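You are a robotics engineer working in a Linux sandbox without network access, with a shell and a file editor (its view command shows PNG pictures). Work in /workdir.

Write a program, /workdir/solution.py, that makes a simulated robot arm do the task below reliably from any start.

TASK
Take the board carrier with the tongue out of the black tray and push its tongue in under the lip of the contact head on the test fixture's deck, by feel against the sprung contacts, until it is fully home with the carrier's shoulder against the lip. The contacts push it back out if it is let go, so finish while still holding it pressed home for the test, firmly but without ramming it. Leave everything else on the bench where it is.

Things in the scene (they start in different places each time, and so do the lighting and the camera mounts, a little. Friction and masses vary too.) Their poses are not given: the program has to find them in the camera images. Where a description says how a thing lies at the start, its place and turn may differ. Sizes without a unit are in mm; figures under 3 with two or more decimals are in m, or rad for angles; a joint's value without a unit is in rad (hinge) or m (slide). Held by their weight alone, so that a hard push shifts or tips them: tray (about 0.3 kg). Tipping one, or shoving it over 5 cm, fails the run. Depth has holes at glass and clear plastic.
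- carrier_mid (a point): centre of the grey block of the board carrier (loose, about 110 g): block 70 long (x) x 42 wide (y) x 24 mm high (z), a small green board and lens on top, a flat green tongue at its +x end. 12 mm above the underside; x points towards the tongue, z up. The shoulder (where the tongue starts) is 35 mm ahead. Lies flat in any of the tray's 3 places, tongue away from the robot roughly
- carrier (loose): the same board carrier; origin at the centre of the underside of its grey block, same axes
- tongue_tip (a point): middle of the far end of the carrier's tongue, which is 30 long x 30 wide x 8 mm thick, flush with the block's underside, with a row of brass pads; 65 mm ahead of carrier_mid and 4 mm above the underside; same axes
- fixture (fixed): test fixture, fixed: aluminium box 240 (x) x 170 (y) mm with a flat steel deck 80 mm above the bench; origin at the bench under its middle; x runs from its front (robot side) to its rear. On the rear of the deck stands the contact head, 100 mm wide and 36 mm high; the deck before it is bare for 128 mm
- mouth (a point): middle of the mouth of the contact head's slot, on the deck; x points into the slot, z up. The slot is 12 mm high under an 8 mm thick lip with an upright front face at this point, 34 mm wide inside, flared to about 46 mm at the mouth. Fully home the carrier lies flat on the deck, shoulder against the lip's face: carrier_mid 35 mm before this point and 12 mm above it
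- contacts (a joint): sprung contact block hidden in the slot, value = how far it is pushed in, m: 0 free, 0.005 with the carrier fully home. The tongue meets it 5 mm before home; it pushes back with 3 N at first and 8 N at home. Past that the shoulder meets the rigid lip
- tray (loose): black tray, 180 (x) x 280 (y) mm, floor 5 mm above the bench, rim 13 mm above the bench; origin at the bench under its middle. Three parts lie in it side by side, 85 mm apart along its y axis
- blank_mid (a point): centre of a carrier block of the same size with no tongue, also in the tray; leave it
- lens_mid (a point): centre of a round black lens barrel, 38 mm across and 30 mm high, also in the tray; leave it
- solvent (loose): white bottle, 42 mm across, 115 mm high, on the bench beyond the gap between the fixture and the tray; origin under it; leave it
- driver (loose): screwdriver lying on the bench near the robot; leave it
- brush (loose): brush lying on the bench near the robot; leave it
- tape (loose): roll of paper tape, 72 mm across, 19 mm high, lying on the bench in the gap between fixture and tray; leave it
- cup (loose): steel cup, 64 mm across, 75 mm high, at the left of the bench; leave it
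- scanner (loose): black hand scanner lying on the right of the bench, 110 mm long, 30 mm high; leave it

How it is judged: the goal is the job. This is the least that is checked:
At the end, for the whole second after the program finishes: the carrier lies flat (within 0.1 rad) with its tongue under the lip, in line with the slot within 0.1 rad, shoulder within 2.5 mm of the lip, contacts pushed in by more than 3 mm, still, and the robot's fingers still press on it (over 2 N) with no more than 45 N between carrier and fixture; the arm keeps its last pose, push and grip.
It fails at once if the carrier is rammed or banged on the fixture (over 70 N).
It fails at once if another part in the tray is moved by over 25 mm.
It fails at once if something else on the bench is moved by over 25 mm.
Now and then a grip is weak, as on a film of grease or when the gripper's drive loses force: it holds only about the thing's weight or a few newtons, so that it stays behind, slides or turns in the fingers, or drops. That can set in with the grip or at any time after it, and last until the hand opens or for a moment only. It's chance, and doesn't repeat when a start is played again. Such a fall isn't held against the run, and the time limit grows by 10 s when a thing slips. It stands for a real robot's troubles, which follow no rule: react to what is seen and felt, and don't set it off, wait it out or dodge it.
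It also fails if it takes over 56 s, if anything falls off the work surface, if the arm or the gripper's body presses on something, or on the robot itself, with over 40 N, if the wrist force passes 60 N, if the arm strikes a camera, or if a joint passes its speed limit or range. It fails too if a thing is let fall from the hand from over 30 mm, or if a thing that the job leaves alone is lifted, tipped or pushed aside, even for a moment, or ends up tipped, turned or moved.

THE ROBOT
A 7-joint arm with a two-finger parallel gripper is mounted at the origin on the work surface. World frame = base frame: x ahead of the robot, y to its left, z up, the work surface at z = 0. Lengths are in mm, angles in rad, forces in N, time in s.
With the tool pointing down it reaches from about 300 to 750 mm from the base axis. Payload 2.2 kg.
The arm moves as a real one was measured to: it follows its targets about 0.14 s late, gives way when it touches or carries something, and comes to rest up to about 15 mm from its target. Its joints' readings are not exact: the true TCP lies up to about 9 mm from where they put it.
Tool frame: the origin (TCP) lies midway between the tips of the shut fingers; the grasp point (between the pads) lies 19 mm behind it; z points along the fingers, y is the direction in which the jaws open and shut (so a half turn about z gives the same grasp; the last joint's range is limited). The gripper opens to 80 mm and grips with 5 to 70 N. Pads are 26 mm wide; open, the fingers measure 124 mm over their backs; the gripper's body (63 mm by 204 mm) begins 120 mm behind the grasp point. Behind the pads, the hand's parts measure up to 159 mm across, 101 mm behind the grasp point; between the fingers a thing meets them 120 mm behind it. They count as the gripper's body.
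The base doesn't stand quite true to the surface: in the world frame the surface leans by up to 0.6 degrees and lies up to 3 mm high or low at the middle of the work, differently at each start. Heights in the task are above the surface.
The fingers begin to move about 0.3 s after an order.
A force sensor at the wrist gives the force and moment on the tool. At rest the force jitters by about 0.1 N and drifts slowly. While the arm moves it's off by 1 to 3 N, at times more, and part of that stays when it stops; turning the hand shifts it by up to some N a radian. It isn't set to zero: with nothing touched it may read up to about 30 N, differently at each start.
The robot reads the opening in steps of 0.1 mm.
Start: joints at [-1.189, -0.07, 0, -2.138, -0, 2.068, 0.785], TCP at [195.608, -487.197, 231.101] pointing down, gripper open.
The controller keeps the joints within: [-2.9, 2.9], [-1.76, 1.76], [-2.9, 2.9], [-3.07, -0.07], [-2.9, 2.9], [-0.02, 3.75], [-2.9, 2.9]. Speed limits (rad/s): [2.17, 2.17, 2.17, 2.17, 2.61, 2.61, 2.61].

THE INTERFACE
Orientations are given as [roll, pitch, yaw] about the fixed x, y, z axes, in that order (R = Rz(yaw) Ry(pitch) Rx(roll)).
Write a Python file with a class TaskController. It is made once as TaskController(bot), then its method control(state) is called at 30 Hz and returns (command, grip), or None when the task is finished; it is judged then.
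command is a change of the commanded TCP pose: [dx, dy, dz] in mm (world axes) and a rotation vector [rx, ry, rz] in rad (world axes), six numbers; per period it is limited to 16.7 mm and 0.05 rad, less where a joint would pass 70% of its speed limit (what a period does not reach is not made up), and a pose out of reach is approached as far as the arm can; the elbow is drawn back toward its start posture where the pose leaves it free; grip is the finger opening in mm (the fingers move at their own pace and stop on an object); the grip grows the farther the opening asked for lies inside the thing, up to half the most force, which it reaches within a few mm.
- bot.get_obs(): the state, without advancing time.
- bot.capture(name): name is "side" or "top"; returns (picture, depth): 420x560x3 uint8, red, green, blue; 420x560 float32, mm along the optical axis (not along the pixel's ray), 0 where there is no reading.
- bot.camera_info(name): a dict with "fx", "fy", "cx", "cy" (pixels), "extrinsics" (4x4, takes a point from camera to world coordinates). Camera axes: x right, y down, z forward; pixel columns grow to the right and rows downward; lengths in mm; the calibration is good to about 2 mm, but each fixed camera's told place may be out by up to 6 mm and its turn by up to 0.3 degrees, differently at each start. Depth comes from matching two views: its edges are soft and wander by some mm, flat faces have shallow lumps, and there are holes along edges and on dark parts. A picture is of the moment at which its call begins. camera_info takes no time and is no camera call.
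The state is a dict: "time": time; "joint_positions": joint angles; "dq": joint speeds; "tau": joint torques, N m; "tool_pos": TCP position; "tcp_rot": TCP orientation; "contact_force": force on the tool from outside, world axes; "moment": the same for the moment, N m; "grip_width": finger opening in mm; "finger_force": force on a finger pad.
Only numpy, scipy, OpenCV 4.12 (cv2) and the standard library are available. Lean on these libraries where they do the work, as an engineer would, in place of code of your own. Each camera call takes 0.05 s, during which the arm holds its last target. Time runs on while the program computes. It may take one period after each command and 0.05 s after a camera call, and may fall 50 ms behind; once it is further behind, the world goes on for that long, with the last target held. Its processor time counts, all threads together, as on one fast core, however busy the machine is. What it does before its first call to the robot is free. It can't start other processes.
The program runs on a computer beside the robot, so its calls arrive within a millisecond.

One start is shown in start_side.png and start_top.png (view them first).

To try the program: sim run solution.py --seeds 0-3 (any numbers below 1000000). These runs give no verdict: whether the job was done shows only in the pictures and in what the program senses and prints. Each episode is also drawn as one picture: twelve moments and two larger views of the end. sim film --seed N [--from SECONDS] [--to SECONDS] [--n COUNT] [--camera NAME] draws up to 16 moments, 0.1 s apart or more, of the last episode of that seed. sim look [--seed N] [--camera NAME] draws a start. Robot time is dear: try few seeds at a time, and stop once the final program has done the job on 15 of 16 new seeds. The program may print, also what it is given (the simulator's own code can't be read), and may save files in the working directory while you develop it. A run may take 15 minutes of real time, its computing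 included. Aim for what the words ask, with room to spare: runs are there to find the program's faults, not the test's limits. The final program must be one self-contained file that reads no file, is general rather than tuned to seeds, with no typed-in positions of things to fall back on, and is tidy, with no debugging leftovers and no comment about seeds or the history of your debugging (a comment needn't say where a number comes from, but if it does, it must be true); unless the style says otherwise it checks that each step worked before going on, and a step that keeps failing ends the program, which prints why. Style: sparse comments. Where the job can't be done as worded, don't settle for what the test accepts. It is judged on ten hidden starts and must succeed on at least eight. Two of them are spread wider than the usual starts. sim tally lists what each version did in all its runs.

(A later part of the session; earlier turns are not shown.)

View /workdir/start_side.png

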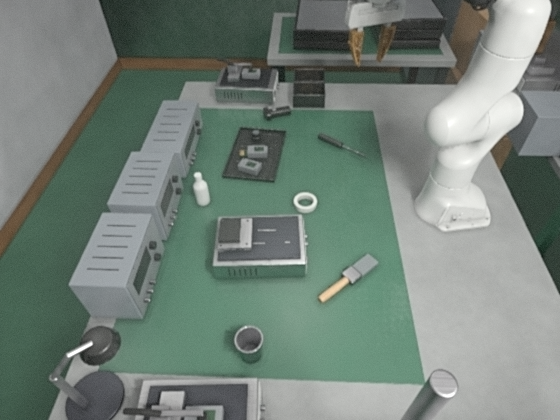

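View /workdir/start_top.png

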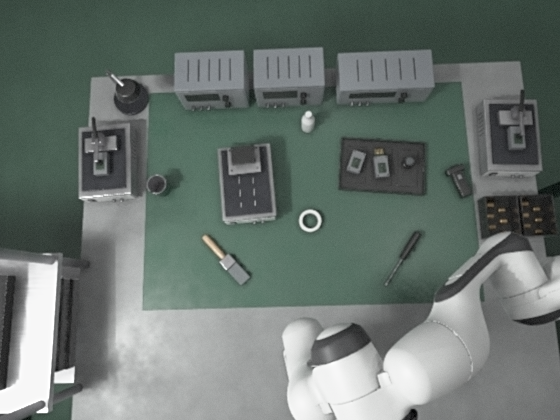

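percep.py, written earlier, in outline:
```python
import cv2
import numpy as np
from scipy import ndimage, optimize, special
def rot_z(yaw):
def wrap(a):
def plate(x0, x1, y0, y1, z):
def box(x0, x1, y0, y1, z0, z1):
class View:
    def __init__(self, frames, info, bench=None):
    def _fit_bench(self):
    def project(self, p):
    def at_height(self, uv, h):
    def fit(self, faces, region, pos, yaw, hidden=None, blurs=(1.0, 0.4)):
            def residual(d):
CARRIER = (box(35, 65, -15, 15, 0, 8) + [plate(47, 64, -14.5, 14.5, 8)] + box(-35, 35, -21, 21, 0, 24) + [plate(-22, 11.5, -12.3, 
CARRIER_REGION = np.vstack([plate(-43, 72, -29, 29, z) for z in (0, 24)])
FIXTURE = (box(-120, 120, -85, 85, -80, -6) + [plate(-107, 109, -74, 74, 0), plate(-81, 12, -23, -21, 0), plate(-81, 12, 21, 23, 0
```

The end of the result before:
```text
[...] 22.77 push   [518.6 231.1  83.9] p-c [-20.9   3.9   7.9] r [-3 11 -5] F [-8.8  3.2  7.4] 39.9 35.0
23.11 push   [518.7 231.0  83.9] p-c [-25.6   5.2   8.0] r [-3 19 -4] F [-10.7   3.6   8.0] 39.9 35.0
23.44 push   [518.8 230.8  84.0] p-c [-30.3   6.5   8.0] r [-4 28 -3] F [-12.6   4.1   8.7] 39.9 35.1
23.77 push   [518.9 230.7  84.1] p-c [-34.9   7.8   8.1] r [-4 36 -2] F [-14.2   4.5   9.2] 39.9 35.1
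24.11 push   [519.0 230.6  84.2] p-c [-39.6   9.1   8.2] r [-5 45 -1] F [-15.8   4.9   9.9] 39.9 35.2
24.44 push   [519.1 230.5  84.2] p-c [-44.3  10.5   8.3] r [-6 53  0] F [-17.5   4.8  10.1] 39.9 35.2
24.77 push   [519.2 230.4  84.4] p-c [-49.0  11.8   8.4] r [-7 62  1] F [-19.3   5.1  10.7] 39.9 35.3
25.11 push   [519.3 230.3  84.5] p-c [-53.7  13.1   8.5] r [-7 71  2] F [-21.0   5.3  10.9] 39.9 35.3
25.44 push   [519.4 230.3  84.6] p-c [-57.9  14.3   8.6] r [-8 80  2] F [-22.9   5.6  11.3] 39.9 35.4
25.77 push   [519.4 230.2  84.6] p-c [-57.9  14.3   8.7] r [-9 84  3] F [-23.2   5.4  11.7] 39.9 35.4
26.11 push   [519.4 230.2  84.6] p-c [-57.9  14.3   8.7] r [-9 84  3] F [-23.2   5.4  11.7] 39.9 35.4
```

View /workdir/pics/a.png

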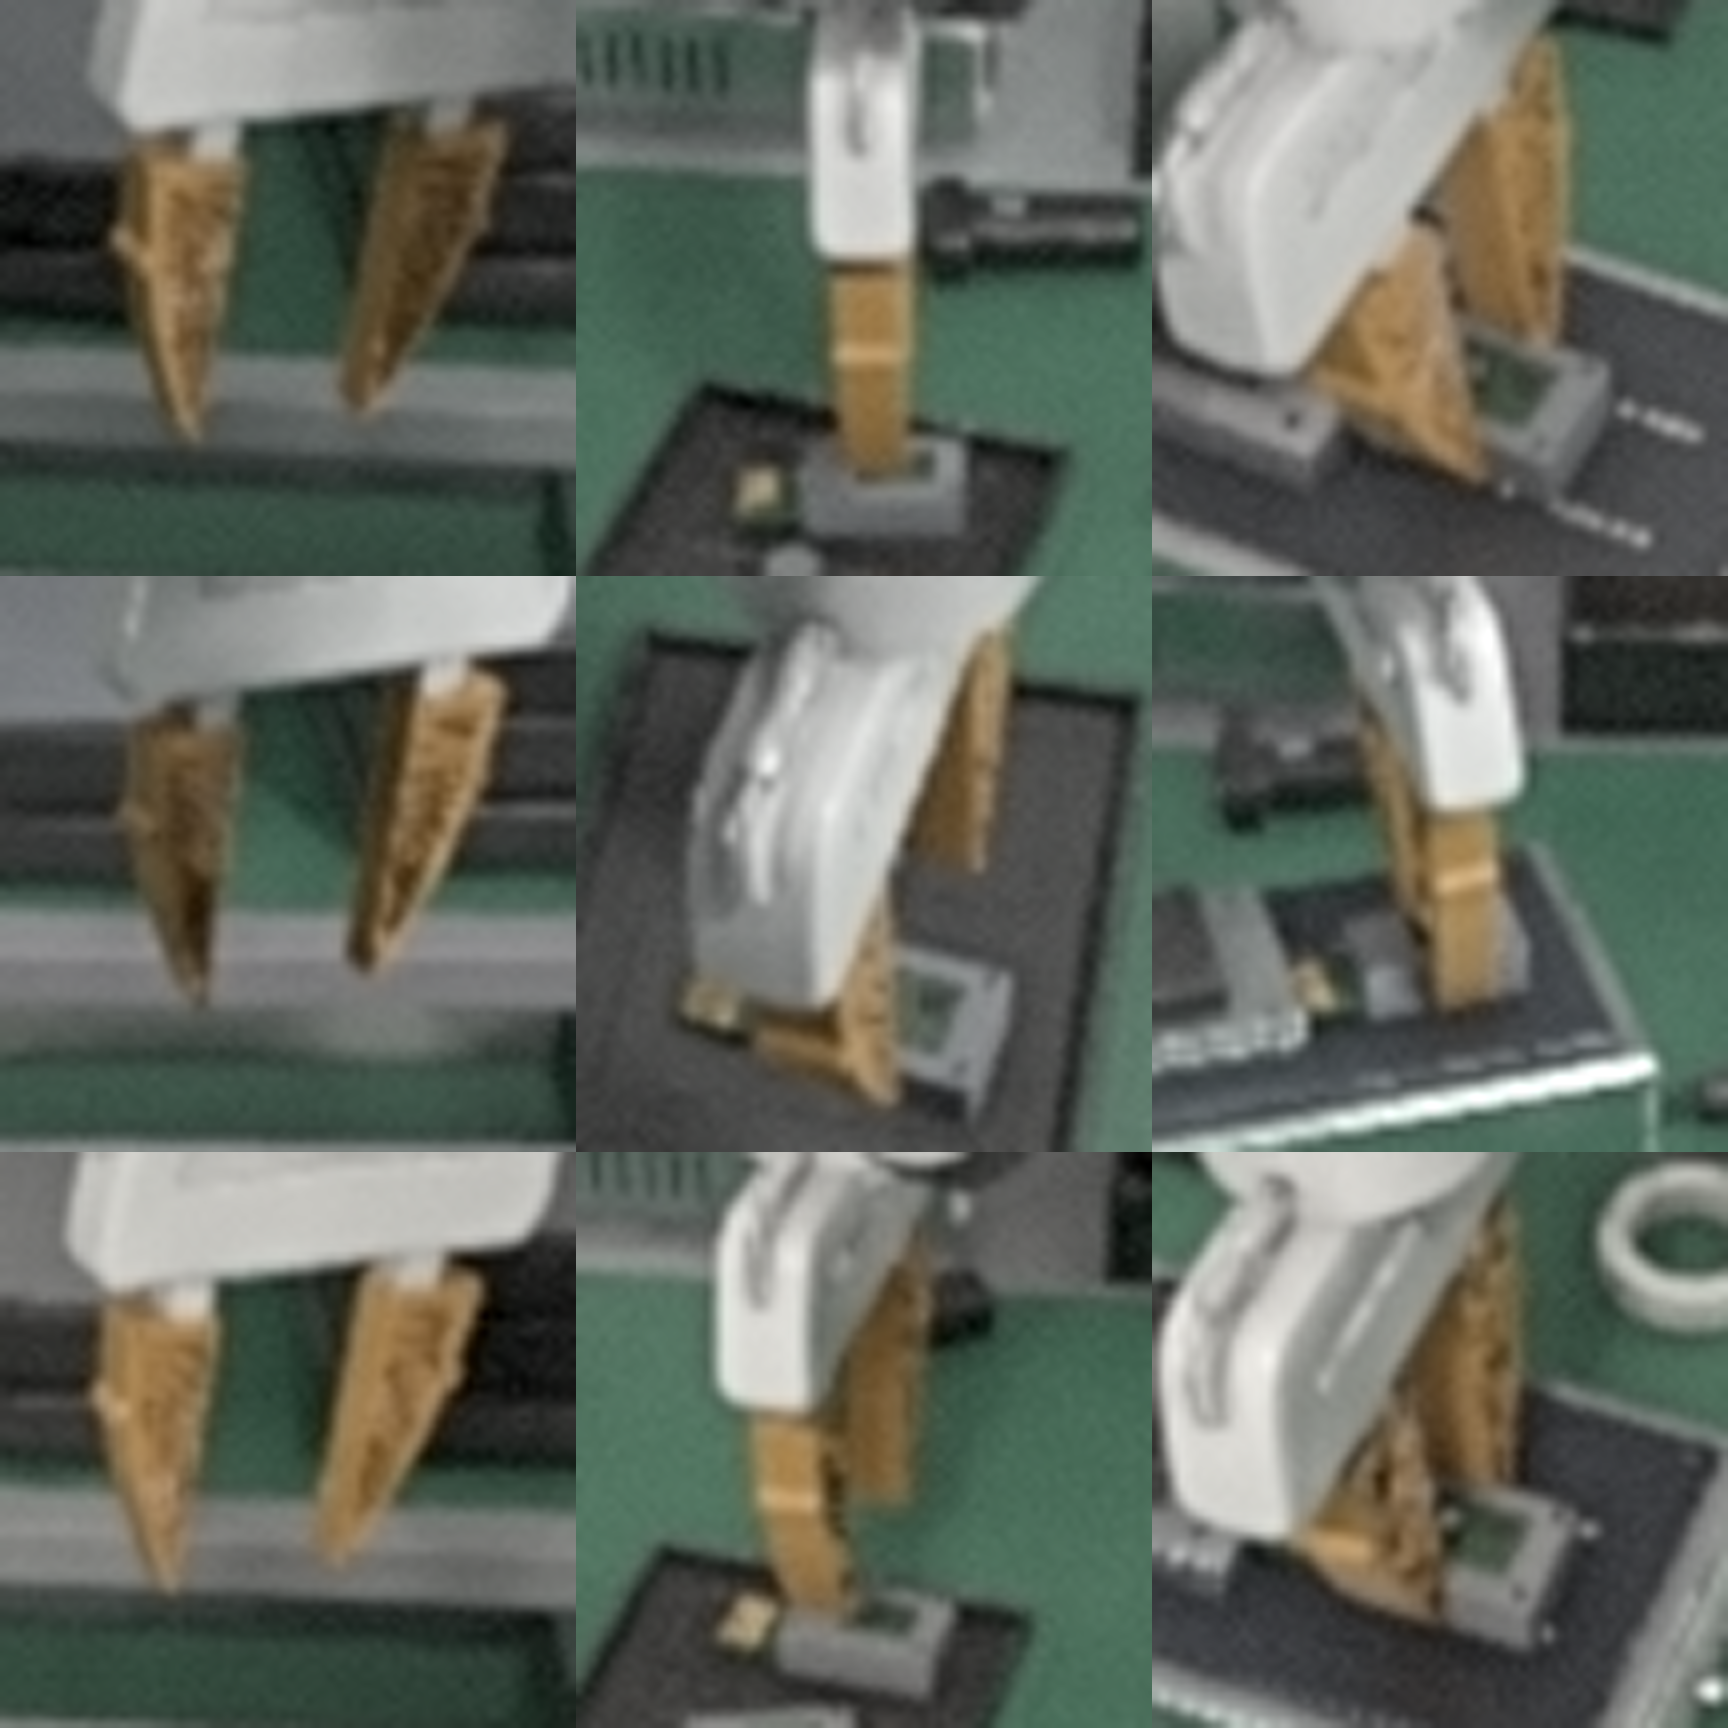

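```bash
cd /workdir; cat > cal2.py <<'E'
from percep import *
import pickle,glob
from scipy.spatial.transform import Rotation as Rot
np.set_printoptions(precision=1,suppress=True,linewidth=200)
def finger_pts(q,w,s):
    t0,t1,a0,a1,H=q[0],q[1],q[2],q[3],70
    return np.array([[sx*a,s*(w/2+t),-h] for h,a,T in((0,a0,t0),(H,a1,t1)) for sx in(-1,1) for t in(q[4],T)])
def cover(uv,px,soft=.45):
    hull=cv2.convexHull(uv.astype('f4'),returnPoints=False)[:,0];p=uv[hull]
    e=np.roll(p,-1,0)-p;n=e[:,::-1]*[-1,1]/np.linalg.norm(e,axis=1,keepdims=True)
    return special.expit((n@px-(n*p).sum(1,keepdims=True)).min(0)/soft)
def orange(rgb): return (rgb[...,0]-rgb[...,2])/(rgb[...,0]+rgb[...,2]+10)
def hullmask(uv):
    m=np.zeros((420,560),'u1');cv2.fillConvexPoly(m,cv2.convexHull(np.round(uv).astype('i4')),1);return m>0
def grid(xs,ys,zs): return np.array([[x,y,z] for x in xs for y in ys for z in zs],float)
items=[]
for f in ('198','192','189'):
    log,caps=pickle.load(open(f'data/exp{f}.pkl','rb'))
    S=View(caps['start']['side'],caps['start']['side_i'])
    for t in('start','hover','touch','grip','lift','above','deck','home'):
        d=caps[t];V=View(d['side'],d['side_i'],S.bench);st=d['st'];R=Rot.from_euler('xyz',st['tcp_rot']).as_matrix();p=st['tool_pos'];w=st['grip_width']
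        m=np.zeros((420,560),bool)
        for s in(-1,1): m|=hullmask(V.project(p+grid((-26,26),(s*(w/2-8),s*(w/2+30)),(12,-30))@R.T))
        m&=~hullmask(V.project(p+grid((-32,32),(-106,106),(-130,-230))@R.T))
        for s in(-1,1): m&=~hullmask(V.project(p+grid((-22,22),(s*(w/2),s*(w/2+42)),(-75,-130))@R.T))
        v,u=np.nonzero(m);items.append((f,t,V,p,R,w,np.array([u,v],float),orange(V.rgb)[v,u]))
def res(it,d,q,img=False):
    f,t,V,p,R,w,px,o=it
    c=[cover(V.project(p+[d[0],d[1],0]+finger_pts(q,w,s)@R.T),px) for s in(-1,1)]
    c=1-(1-c[0])*(1-c[1]);A=np.c_[c,1-c];k=np.linalg.lstsq(A,o,rcond=None)[0]
    if img:return A@k
    return (A@k-o)*10
q=np.array([4,30,13,15,0.]);ds=np.zeros((len(items),2))
for _ in range(10):
    n=len(q);H=np.eye(n)*.1;g=np.zeros(n);st=[];tot=0
    for it,d in zip(items,ds):
        fn=lambda x:res(it,x[:2],x[2:]);x=np.r_[d,q];r=fn(x);J=optimize.approx_fprime(x,fn,.05);A=J.T@J;b=J.T@r;Ai=np.linalg.inv(A[:2,:2])
        H+=A[2:,2:]-A[2:,:2]@Ai@A[:2,2:];g+=b[2:]-A[2:,:2]@Ai@b[:2];st.append((Ai,A[:2,2:],b[:2]));tot+=r@r
    dq=-np.linalg.solve(H,g)*(_>2);q=q+dq
    for d,(Ai,B,b) in zip(ds,st):d-=Ai@(b+B@dq)
    print(round(tot),q)
T=[]
for it,d in zip(items,ds):
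    print(it[0],it[1],it[3],d,len(it[7]))
    o=np.zeros((2,520,660));u,v=it[6].astype(int)+50;o[0,v,u]=it[7]+.1;o[1,v,u]=res(it,d,q,True)+.1;cu,cv=int(u.mean()),int(v.mean())
    T.append(cv2.resize(np.vstack(o[:,cv-27:cv+27,cu-27:cu+27]),None,fx=4,fy=4,interpolation=cv2.INTER_NEAREST))
cv2.imwrite('pics/a.png',(np.vstack([np.hstack(T[i:i+8]) for i in(0,8,16)])*400).clip(0,255).astype('u1'))
E
OPENBLAS_NUM_THREADS=1 python3 cal2.py
```

View /workdir/pics/a.png

```text
6984 [ 4. 30. 13. 15.  0.]
5206 [ 4. 30. 13. 15.  0.]
4061 [ 4. 30. 13. 15.  0.]
3531 [ 5.3 32.2 12.8 16.6  0.9]
3060 [ 6.5 33.4 12.8 17.3  1.3]
2849 [ 7.4 33.9 12.9 17.5  1.6]
2748 [ 8.1 34.  13.  17.6  1.7]
2691 [ 8.7 34.  13.1 17.7  1.8]
2658 [ 9.2 34.  13.2 17.7  1.8]
2642 [ 9.5 34.  13.2 17.7  1.8]
198 start [ 195.6 -487.2  231.3] [ 1.3 -9.7] 612
198 hover [ 558.7 -267.3   64.7] [-0.4  2.2] 333
198 touch [ 557.4 -266.     7.4] [0.5 8.9] 311
198 grip [ 560.7 -268.2    8.3] [-3.1 13.7] 306
198 lift [ 558.7 -267.9  123.6] [-0.4 -0.4] 372
198 above [514.1 233.9 104.8] [-5.3 -6.5] 769
198 deck [518.  234.4  87. ] [-6.3 -5.5] 752
198 home [567.8 213.1  88.2] [-5.1 -0.2] 870
192 start [ 195.6 -487.2  231.3] [  0.8 -10.6] 615
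192 hover [468.6 349.   59.7] [-7.1 -0.5] 607
192 touch [468.2 347.8   6. ] [-8.7  0.1] 518
192 grip [469.8 349.3   6.3] [-8.2 -0.3] 442
192 lift [467.  346.6 121.8] [-7.5 -5.3] 625
192 above [ 488.7 -253.3  103.1] [-1.2  4.1] 460
192 deck [ 485.7 -251.3   82.2] [-1.5  3.7] 430
192 home [ 501.3 -244.8   83.6] [-1.3  6.8] 416
189 start [ 195.6 -487.2  231.3] [11.3 -6.1] 594
189 hover [ 557.4 -237.7   64.8] [11.4 11.9] 493
189 touch [ 557.4 -236.9    4. ] [12.8  0.5] 456
189 grip [ 560.2 -238.5    4.7] [10.8 12.6] 413
189 lift [ 561.5 -239.8  120.8] [10.  4.] 462
189 above [493.7 236.3 104.6] [4.9 3.8] 665
189 deck [499.4 237.9  83.7] [3.1 7. ] 616
189 home [519.4 230.2  84.6] [3.7 1.3] 708
```

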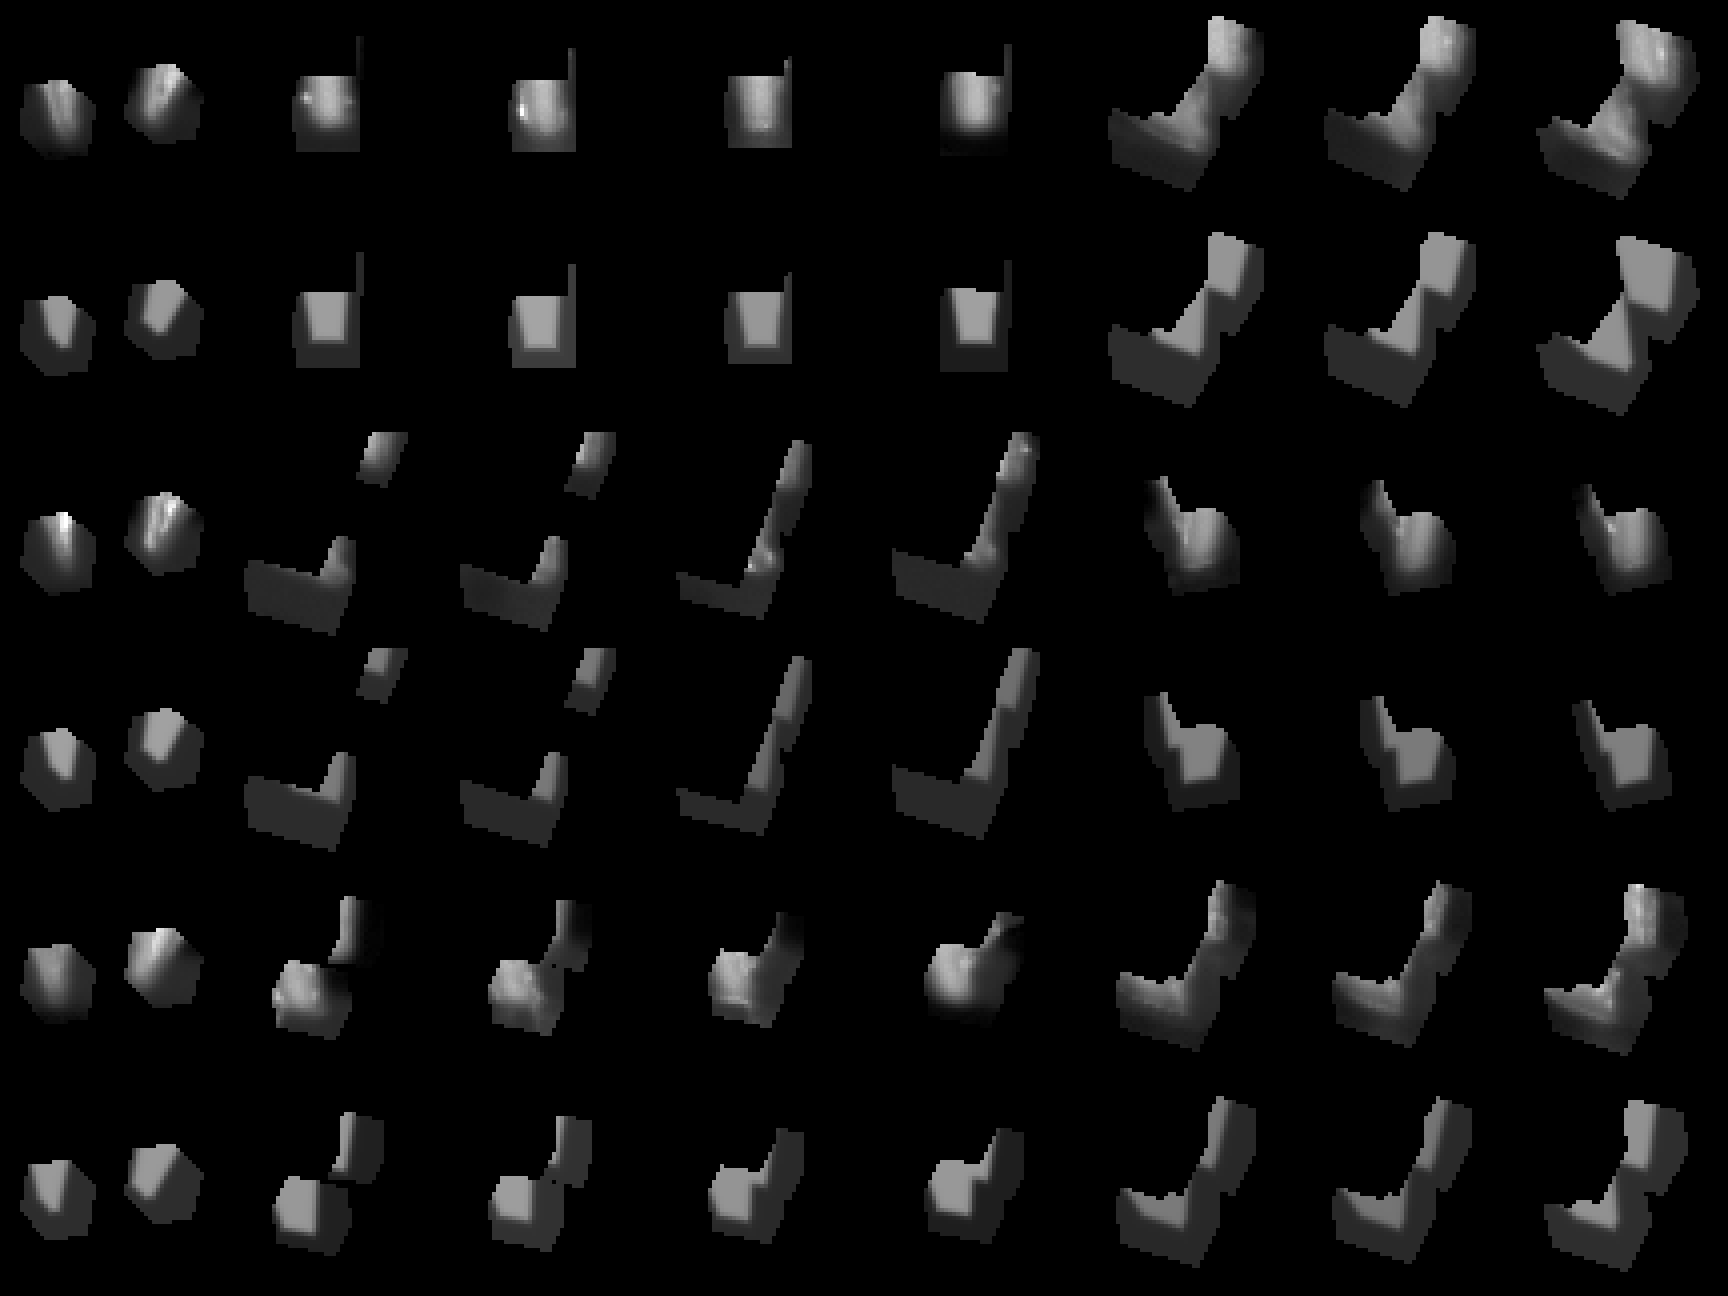

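```bash
cd /workdir; cat > lg2.py <<'E'
import pickle,sys,numpy as np
from percep import rot_z
np.set_printoptions(precision=1,suppress=True,linewidth=200,floatmode='fixed')
for f in('198','192','189'):
    log,caps=pickle.load(open(f'data/exp{f}.pkl','rb'));R=rot_z(caps['fits'][0][0][1])
    k=[i for i,l in enumerate(log) if l['tag']=='push'][0]
    b=log[k-40:k-30];f0=np.mean([l['contact_force'] for l in b],0);m0=np.mean([l['moment'] for l in b],0)
    for l in log[k-30::9]:
        print('%5.2f'%l['time'],(l['tool_pos']-log[k]['tool_pos'])@R,'F',(l['contact_force']-f0)@R,'M',((l['moment']-m0)@R*1000).round().astype(int))
    print()
E
python3 lg2.py
cat > cal3.py <<'E'
from percep import *
import pickle,glob,time
from scipy.spatial.transform import Rotation as Rot
np.set_printoptions(precision=1,suppress=True,linewidth=200)
def hullmask(uv):
    m=np.zeros((420,560),'u1');cv2.fillConvexPoly(m,cv2.convexHull(np.round(uv).astype('i4')),1);return m>0
def grid(xs,ys,zs): return np.array([[x,y,z] for x in xs for y in ys for z in zs],float)
def finger(w,s,t0=7,t1=34):
    low=plate(-13,13,*sorted((s*(w/2+1),s*(w/2+t0))),0);top=plate(-17.5,17.5,*sorted((s*(w/2+1),s*(w/2+t1))),70)
    return [np.array([low[i - 1], low[i], top[i], top[i - 1]]) for i in range(4)]
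def resid(V,faces,px,seen,bg,blur=.4):
    quads = V.project(faces)
    edges = np.roll(quads, -1, 1) - quads
    facing = edges[:, 0, 0] * edges[:, 1, 1] < edges[:, 0, 1] * edges[:, 1, 0]
    quads, edges = quads[facing], edges[facing]
    normals = edges[..., ::-1] * [1, -1] / np.linalg.norm(edges, axis=-1, keepdims=True)
    inside = normals @ px - (normals * quads).sum(-1, keepdims=True)
    soft = special.expit(inside / np.hypot(blur, 0.3))
    cover = (soft[:, 0] + soft[:, 2] - 1).clip(0) * (soft[:, 1] + soft[:, 3] - 1).clip(0)
    free, layers = np.ones(px.shape[1]), []
    for c in cover[::-1]:
        layers.append(c * free);free = free * (1 - c)
    a = np.array(layers + [free]+list(free*bg.T))
    colours = np.linalg.solve(a @ a.T + 1e-3 * np.eye(len(a)), a @ seen)
    return (a.T @ colours - seen).ravel()
T=[]
for f in ('198','192','189'):
    log,caps=pickle.load(open(f'data/exp{f}.pkl','rb'))
    S=View(caps['start']['side'],caps['start']['side_i']);(a,b),_=caps['fits'];fp,fy=b[0],a[1];F=rot_z(fy)
    z0=caps['grip']['st']['tool_pos'][2];zd=caps['deck']['st']['tool_pos'][2];row=[]
    for t in('above','deck','home'):
        t0=time.time()
        d=caps[t];V=View(d['side'],d['side_i'],S.bench);st=d['st'];R=Rot.from_euler('xyz',st['tcp_rot']).as_matrix()@np.diag([1,-1,-1]);p=st['tool_pos'].copy();w=st['grip_width'];p[2]+=80-zd
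        m=hullmask(V.project(p+grid((-55,80),(-42,42),(0,28))@F.T))
        m&=~hullmask(V.project(p+grid((-36,36),(-110,110),(130,230))@R.T))
        for s in(-1,1): m&=~hullmask(V.project(p+grid((-26,26),(s*(w/2-3),s*(w/2+44)),(68,130))@R.T))
        m&=~hullmask(V.project(fp+grid((18,110),(-52,52),(0,22))@F.T))
        v,u=np.nonzero(m);px=np.array([u,v],float);seen=np.sqrt(cv2.GaussianBlur(V.rgb,(0,0),.6)[v,u]);bg=np.sqrt(cv2.GaussianBlur(S.rgb,(0,0),.6)[v,u]).mean(1,keepdims=True)
        def fn(x,c=True):
            h=p+F@[x[0],x[1],0]
            return resid(V,np.concatenate([h+[0,0,1]+np.array(finger(w,-1))@R.T,h+(np.array(CARRIER)+[x[2],0,0])@rot_z(st['tcp_rot'][2]).T,h+[0,0,1]+np.array(finger(w,1))@R.T]),px,seen,bg)
        cost=lambda x:(fn(x)**2).sum()
        x=min(([i,j,0] for i in range(-16,17,4) for j in range(-15,16,6)),key=cost)
        x=min(([x[0],x[1],k] for k in range(-24,25,4)),key=cost)
        r=optimize.least_squares(fn,x,jac=lambda d: optimize.approx_fprime(d, fn, 0.05),max_nfev=10, xtol=0.01, ftol=1e-3, x_scale=3);x=r.x
        print(f,t,x,'carrier in fixture',(p-fp)@F+[x[0]+x[2]+15,x[1],0],round(1-r.fun.var()/seen.var(0).mean(),2),round(time.time()-t0,2))
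        o=np.zeros((2,420,560,3));o[0,v,u]=seen**2;o[1,v,u]=(seen+r.fun.reshape(-1,3))**2;cu,cv=int(u.mean()),int(v.mean())
        row.append(cv2.resize(np.vstack(o[:,cv-22:cv+22,cu-40:cu+40]),None,fx=7,fy=7,interpolation=cv2.INTER_NEAREST))
    T.append(np.hstack(row))
cv2.imwrite('pics/a.png',(np.vstack(T)[...,::-1]*1.3).clip(0,255).astype('u1'))
E
OPENBLAS_NUM_THREADS=1 python3 cal3.py
```

View /workdir/pics/a.png

```text
18.28 [-1.7 -1.1  9.4] F [ 0.5  0.0 -0.2] M [-2 -2  4]
18.58 [-1.0 -0.6  3.5] F [0.1 0.2 0.2] M [ 5  0 -5]
18.88 [-0.2 -0.1  0.0] F [-0.1 -0.1  2.0] M [-40 182  16]
19.18 [-0.1 -0.0 -0.0] F [-0.5 -0.5  3.5] M [-72 302  20]
19.68 [0.4 0.0 0.0] F [-0.7  0.4  2.5] M [119 310   0]
19.98 [ 3.0 -1.8  0.1] F [-0.4  0.3  2.3] M [135 256  -4]
20.28 [ 6.7 -2.8  0.2] F [-0.5 -0.2  2.3] M [ 50 304  14]
20.58 [11.6 -2.3  0.3] F [-0.3  0.3  2.5] M [ 55 328  15]
20.88 [16.6 -1.7  0.3] F [-0.6  0.0  2.5] M [ 45 350  19]
21.18 [21.6 -1.1  0.4] F [-0.6  0.3  2.9] M [ 68 372  19]
21.48 [26.6 -0.8  0.5] F [-0.7  0.4  2.6] M [ 78 377   5]
21.78 [31.1 -0.7  0.5] F [-0.4  0.9  2.8] M [ 85 375   9]
22.08 [35.5 -0.6  0.6] F [-0.5  0.2  3.0] M [ 65 390   6]
22.38 [37.8 -1.0  0.5] F [-2.3  0.3  3.3] M [ 21 829 -30]
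22.68 [38.0 -1.1  0.3] F [-3.8 -0.2  3.7] M [ -26 1284  -26]
22.98 [38.2 -1.3  0.3] F [-5.5 -0.4  4.1] M [-107 1676  -15]
23.28 [38.5 -1.4  0.4] F [-7.3 -0.8  4.7] M [-163 2127  -12]
23.58 [50.4 -2.4  0.3] F [-5.0 -1.4  7.0] M [-299 1919  -17]
23.88 [50.6 -2.4  0.4] F [-5.6 -1.3  4.2] M [-284 1747  -36]
24.18 [51.4 -2.3  0.5] F [-6.7 -1.5  4.9] M [-379 2058  -53]
24.48 [52.5 -2.3  0.6] F [-8.1 -1.8  5.2] M [-438 2385  -59]
24.78 [53.5 -2.4  0.7] F [-10.1  -1.8   5.9] M [-486 2839  -64]
25.08 [53.6 -2.5  0.7] F [-11.3  -2.0   6.0] M [-557 3258  -81]
25.38 [53.7 -2.6  0.8] F [-13.0  -2.2   6.5] M [-587 3730  -77]
25.68 [53.8 -2.7  0.9] F [-14.7  -2.5   7.3] M [-642 4205  -81]
25.98 [53.9 -2.8  0.9] F [-16.3  -2.6   8.2] M [-666 4688  -91]
26.28 [54.0 -2.9  1.0] F [-18.1  -2.7   8.2] M [-708 5176 -102]
26.58 [54.0 -3.0  1.1] F [-19.9  -3.2   8.6] M [-752 5653 -114]
26.88 [54.1 -3.1  1.1] F [-21.5  -3.4   9.1] M [-809 6107 -119]
27.18 [54.1 -3.2  1.2] F [-21.4  -3.3   9.1] M [-807 6112 -132]
27.48 [54.1 -3.2  1.2] F [-21.4  -3.3   9.2] M [-806 6108 -122]
27.78 [54.1 -3.2  1.2] F [-21.4  -3.2   9.1] M [-805 6120 -132]

18.95 [-0.2  0.3 10.2] F [ 0.1 -0.2 -0.2] M [ 6  5 -4]
19.25 [-0.2  0.3  3.9] F [ 0.3 -0.1  0.2] M [ 4 -5  7]
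19.55 [-0.0  0.0  0.1] F [-1.1  1.1  4.8] M [278 405 -24]
19.85 [-0.0  0.0 -0.0] F [-1.7  1.7  7.7] M [432 552 -20]
20.35 [ 0.1  0.0 -0.0] F [-2.2  1.1  7.4] M [296 719 -24]
20.65 [0.5 0.0 0.0] F [-2.1 -0.5  4.8] M [-68 682 -13]
20.95 [4.2 2.1 0.2] F [-0.8 -0.4  2.0] M [-100  249   12]
21.25 [9.1 3.5 0.2] F [-1.0  0.1  2.3] M [ 46 328   3]
21.55 [14.1  3.3  0.3] F [-0.8  0.5  3.0] M [ 82 310  18]
21.85 [15.6  3.1  0.2] F [-3.2  0.8  4.0] M [255 977  15]
22.15 [15.7  3.1  0.1] F [-4.9  0.9  4.2] M [ 264 1478   50]
22.45 [15.8  3.0  0.1] F [-6.8  1.1  4.8] M [ 232 1937   63]
22.75 [15.9  2.9  0.2] F [-8.4  1.3  5.4] M [ 249 2415   86]
23.05 [16.0  2.8  0.2] F [-10.1   1.7   5.7] M [ 240 2868  114]
23.35 [16.1  2.6  0.3] F [-11.9   1.5   6.3] M [ 260 3340  137]
23.65 [16.2  2.5  0.4] F [-13.5   1.7   6.8] M [ 315 3806  189]
23.95 [16.3  2.4  0.5] F [-14.7   1.9   6.9] M [ 324 4261  226]
24.25 [16.4  2.2  0.6] F [-16.5   1.8   7.7] M [ 370 4717  259]
24.55 [16.5  2.1  0.7] F [-18.0   2.0   7.7] M [ 414 5162  323]
24.85 [16.6  1.9  0.8] F [-19.6   2.0   8.5] M [ 456 5619  362]
25.15 [16.6  1.8  1.0] F [-20.9   2.3   8.9] M [ 504 6059  419]
25.45 [16.7  1.6  1.1] F [-22.6   2.5   9.3] M [ 567 6504  481]
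25.75 [16.8  1.5  1.3] F [-23.8   2.7   9.6] M [ 633 6944  527]
26.05 [16.8  1.4  1.4] F [-24.1   2.8   9.9] M [ 676 7036  557]
26.35 [16.8  1.4  1.4] F [-24.2   2.8   9.9] M [ 672 7027  552]
26.65 [16.8  1.4  1.4] F [-24.3   2.8   9.9] M [ 684 7028  552]

18.81 [-2.3 -1.6  3.5] F [ 0.1 -0.0  0.3] M [-10  -1  -8]
19.11 [-1.3 -1.0  0.1] F [-0.5 -0.5  2.5] M [-60 152  13]
19.41 [-0.3 -0.2 -0.0] F [-0.9 -0.9  5.1] M [-105  345   19]
19.71 [-0.1 -0.0 -0.0] F [-1.0 -0.8  5.3] M [-64 370  14]
20.21 [ 0.3  0.0 -0.0] F [-1.3 -0.0  5.2] M [104 467  16]
20.51 [ 2.4 -0.6 -0.1] F [-1.4  0.2  5.4] M [263 463  14]
20.81 [ 5.7 -1.7 -0.0] F [-1.5 -0.1  5.7] M [162 512  15]
21.11 [10.5 -1.8 -0.1] F [-1.4  0.1  6.1] M [ 90 527  17]
21.41 [15.4 -1.3 -0.1] F [-1.2 -0.4  5.8] M [ 92 556  20]
21.71 [19.8 -0.8 -0.0] F [-2.9 -0.2  6.6] M [ 144 1009   10]
22.01 [20.0 -0.9  0.0] F [-4.2 -0.9  7.3] M [  54 1377   10]
22.31 [20.2 -0.9  0.1] F [-6.2 -0.5  7.9] M [  45 1893    3]
22.61 [20.3 -1.0  0.2] F [-8.0 -1.2  8.2] M [  25 2379    9]
22.91 [20.4 -1.1  0.2] F [-9.7 -1.1  8.9] M [ -31 2847   11]
23.21 [20.6 -1.2  0.3] F [-11.4  -1.2   9.7] M [-113 3320   24]
23.51 [20.7 -1.3  0.3] F [-13.2  -1.6  10.2] M [-159 3771   21]
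23.81 [20.8 -1.3  0.4] F [-14.9  -1.9  10.7] M [-232 4231  -11]
24.11 [20.9 -1.4  0.5] F [-16.1  -1.6  11.3] M [-316 4687   -3]
24.41 [21.0 -1.5  0.6] F [-17.6  -2.2  11.5] M [-398 5144  -10]
24.71 [21.1 -1.5  0.7] F [-19.2  -2.6  12.0] M [-465 5589  -25]
25.01 [21.2 -1.6  0.7] F [-20.7  -2.6  12.5] M [-549 6030  -31]
25.31 [21.3 -1.6  0.9] F [-22.2  -2.7  12.2] M [-632 6479  -50]
25.61 [21.4 -1.7  0.9] F [-23.4  -3.1  13.2] M [-717 6774  -83]
25.91 [21.4 -1.7  0.9] F [-23.4  -3.2  13.1] M [-718 6746  -85]
26.21 [21.4 -1.7  0.9] F [-23.3  -3.2  13.2] M [-724 6756  -87]

198 above [-4.6  1.1 -2.7] carrier in fixture [-53.5   1.5  17.8] 0.88 0.48
198 deck [-4.4  1.1 -3. ] carrier in fixture [-50.3   3.3   0. ] 0.92 0.31
198 home [-6.9  3.  -1.9] carrier in fixture [2.5 2.  1.2] 0.84 0.25
192 above [-0.4  2.6  6.6] carrier in fixture [-43.3  10.3  20.8] 0.76 0.17
192 deck [-0.5  4.3  6.6] carrier in fixture [-45.6  14.8   0. ] 0.81 0.16
192 home [-1.   2.   5.7] carrier in fixture [-30.2  14.    1.4] 0.78 0.13
189 above [ 1.7  9.8 -5.9] carrier in fixture [-51.7   6.3  20.9] 0.91 0.18
189 deck [-3.2  9.2 -2.2] carrier in fixture [-48.    8.9   0. ] 0.91 0.16
189 home [ 1.7 10.  -7.9] carrier in fixture [-27.4   8.    1. ] 0.85 0.16
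```

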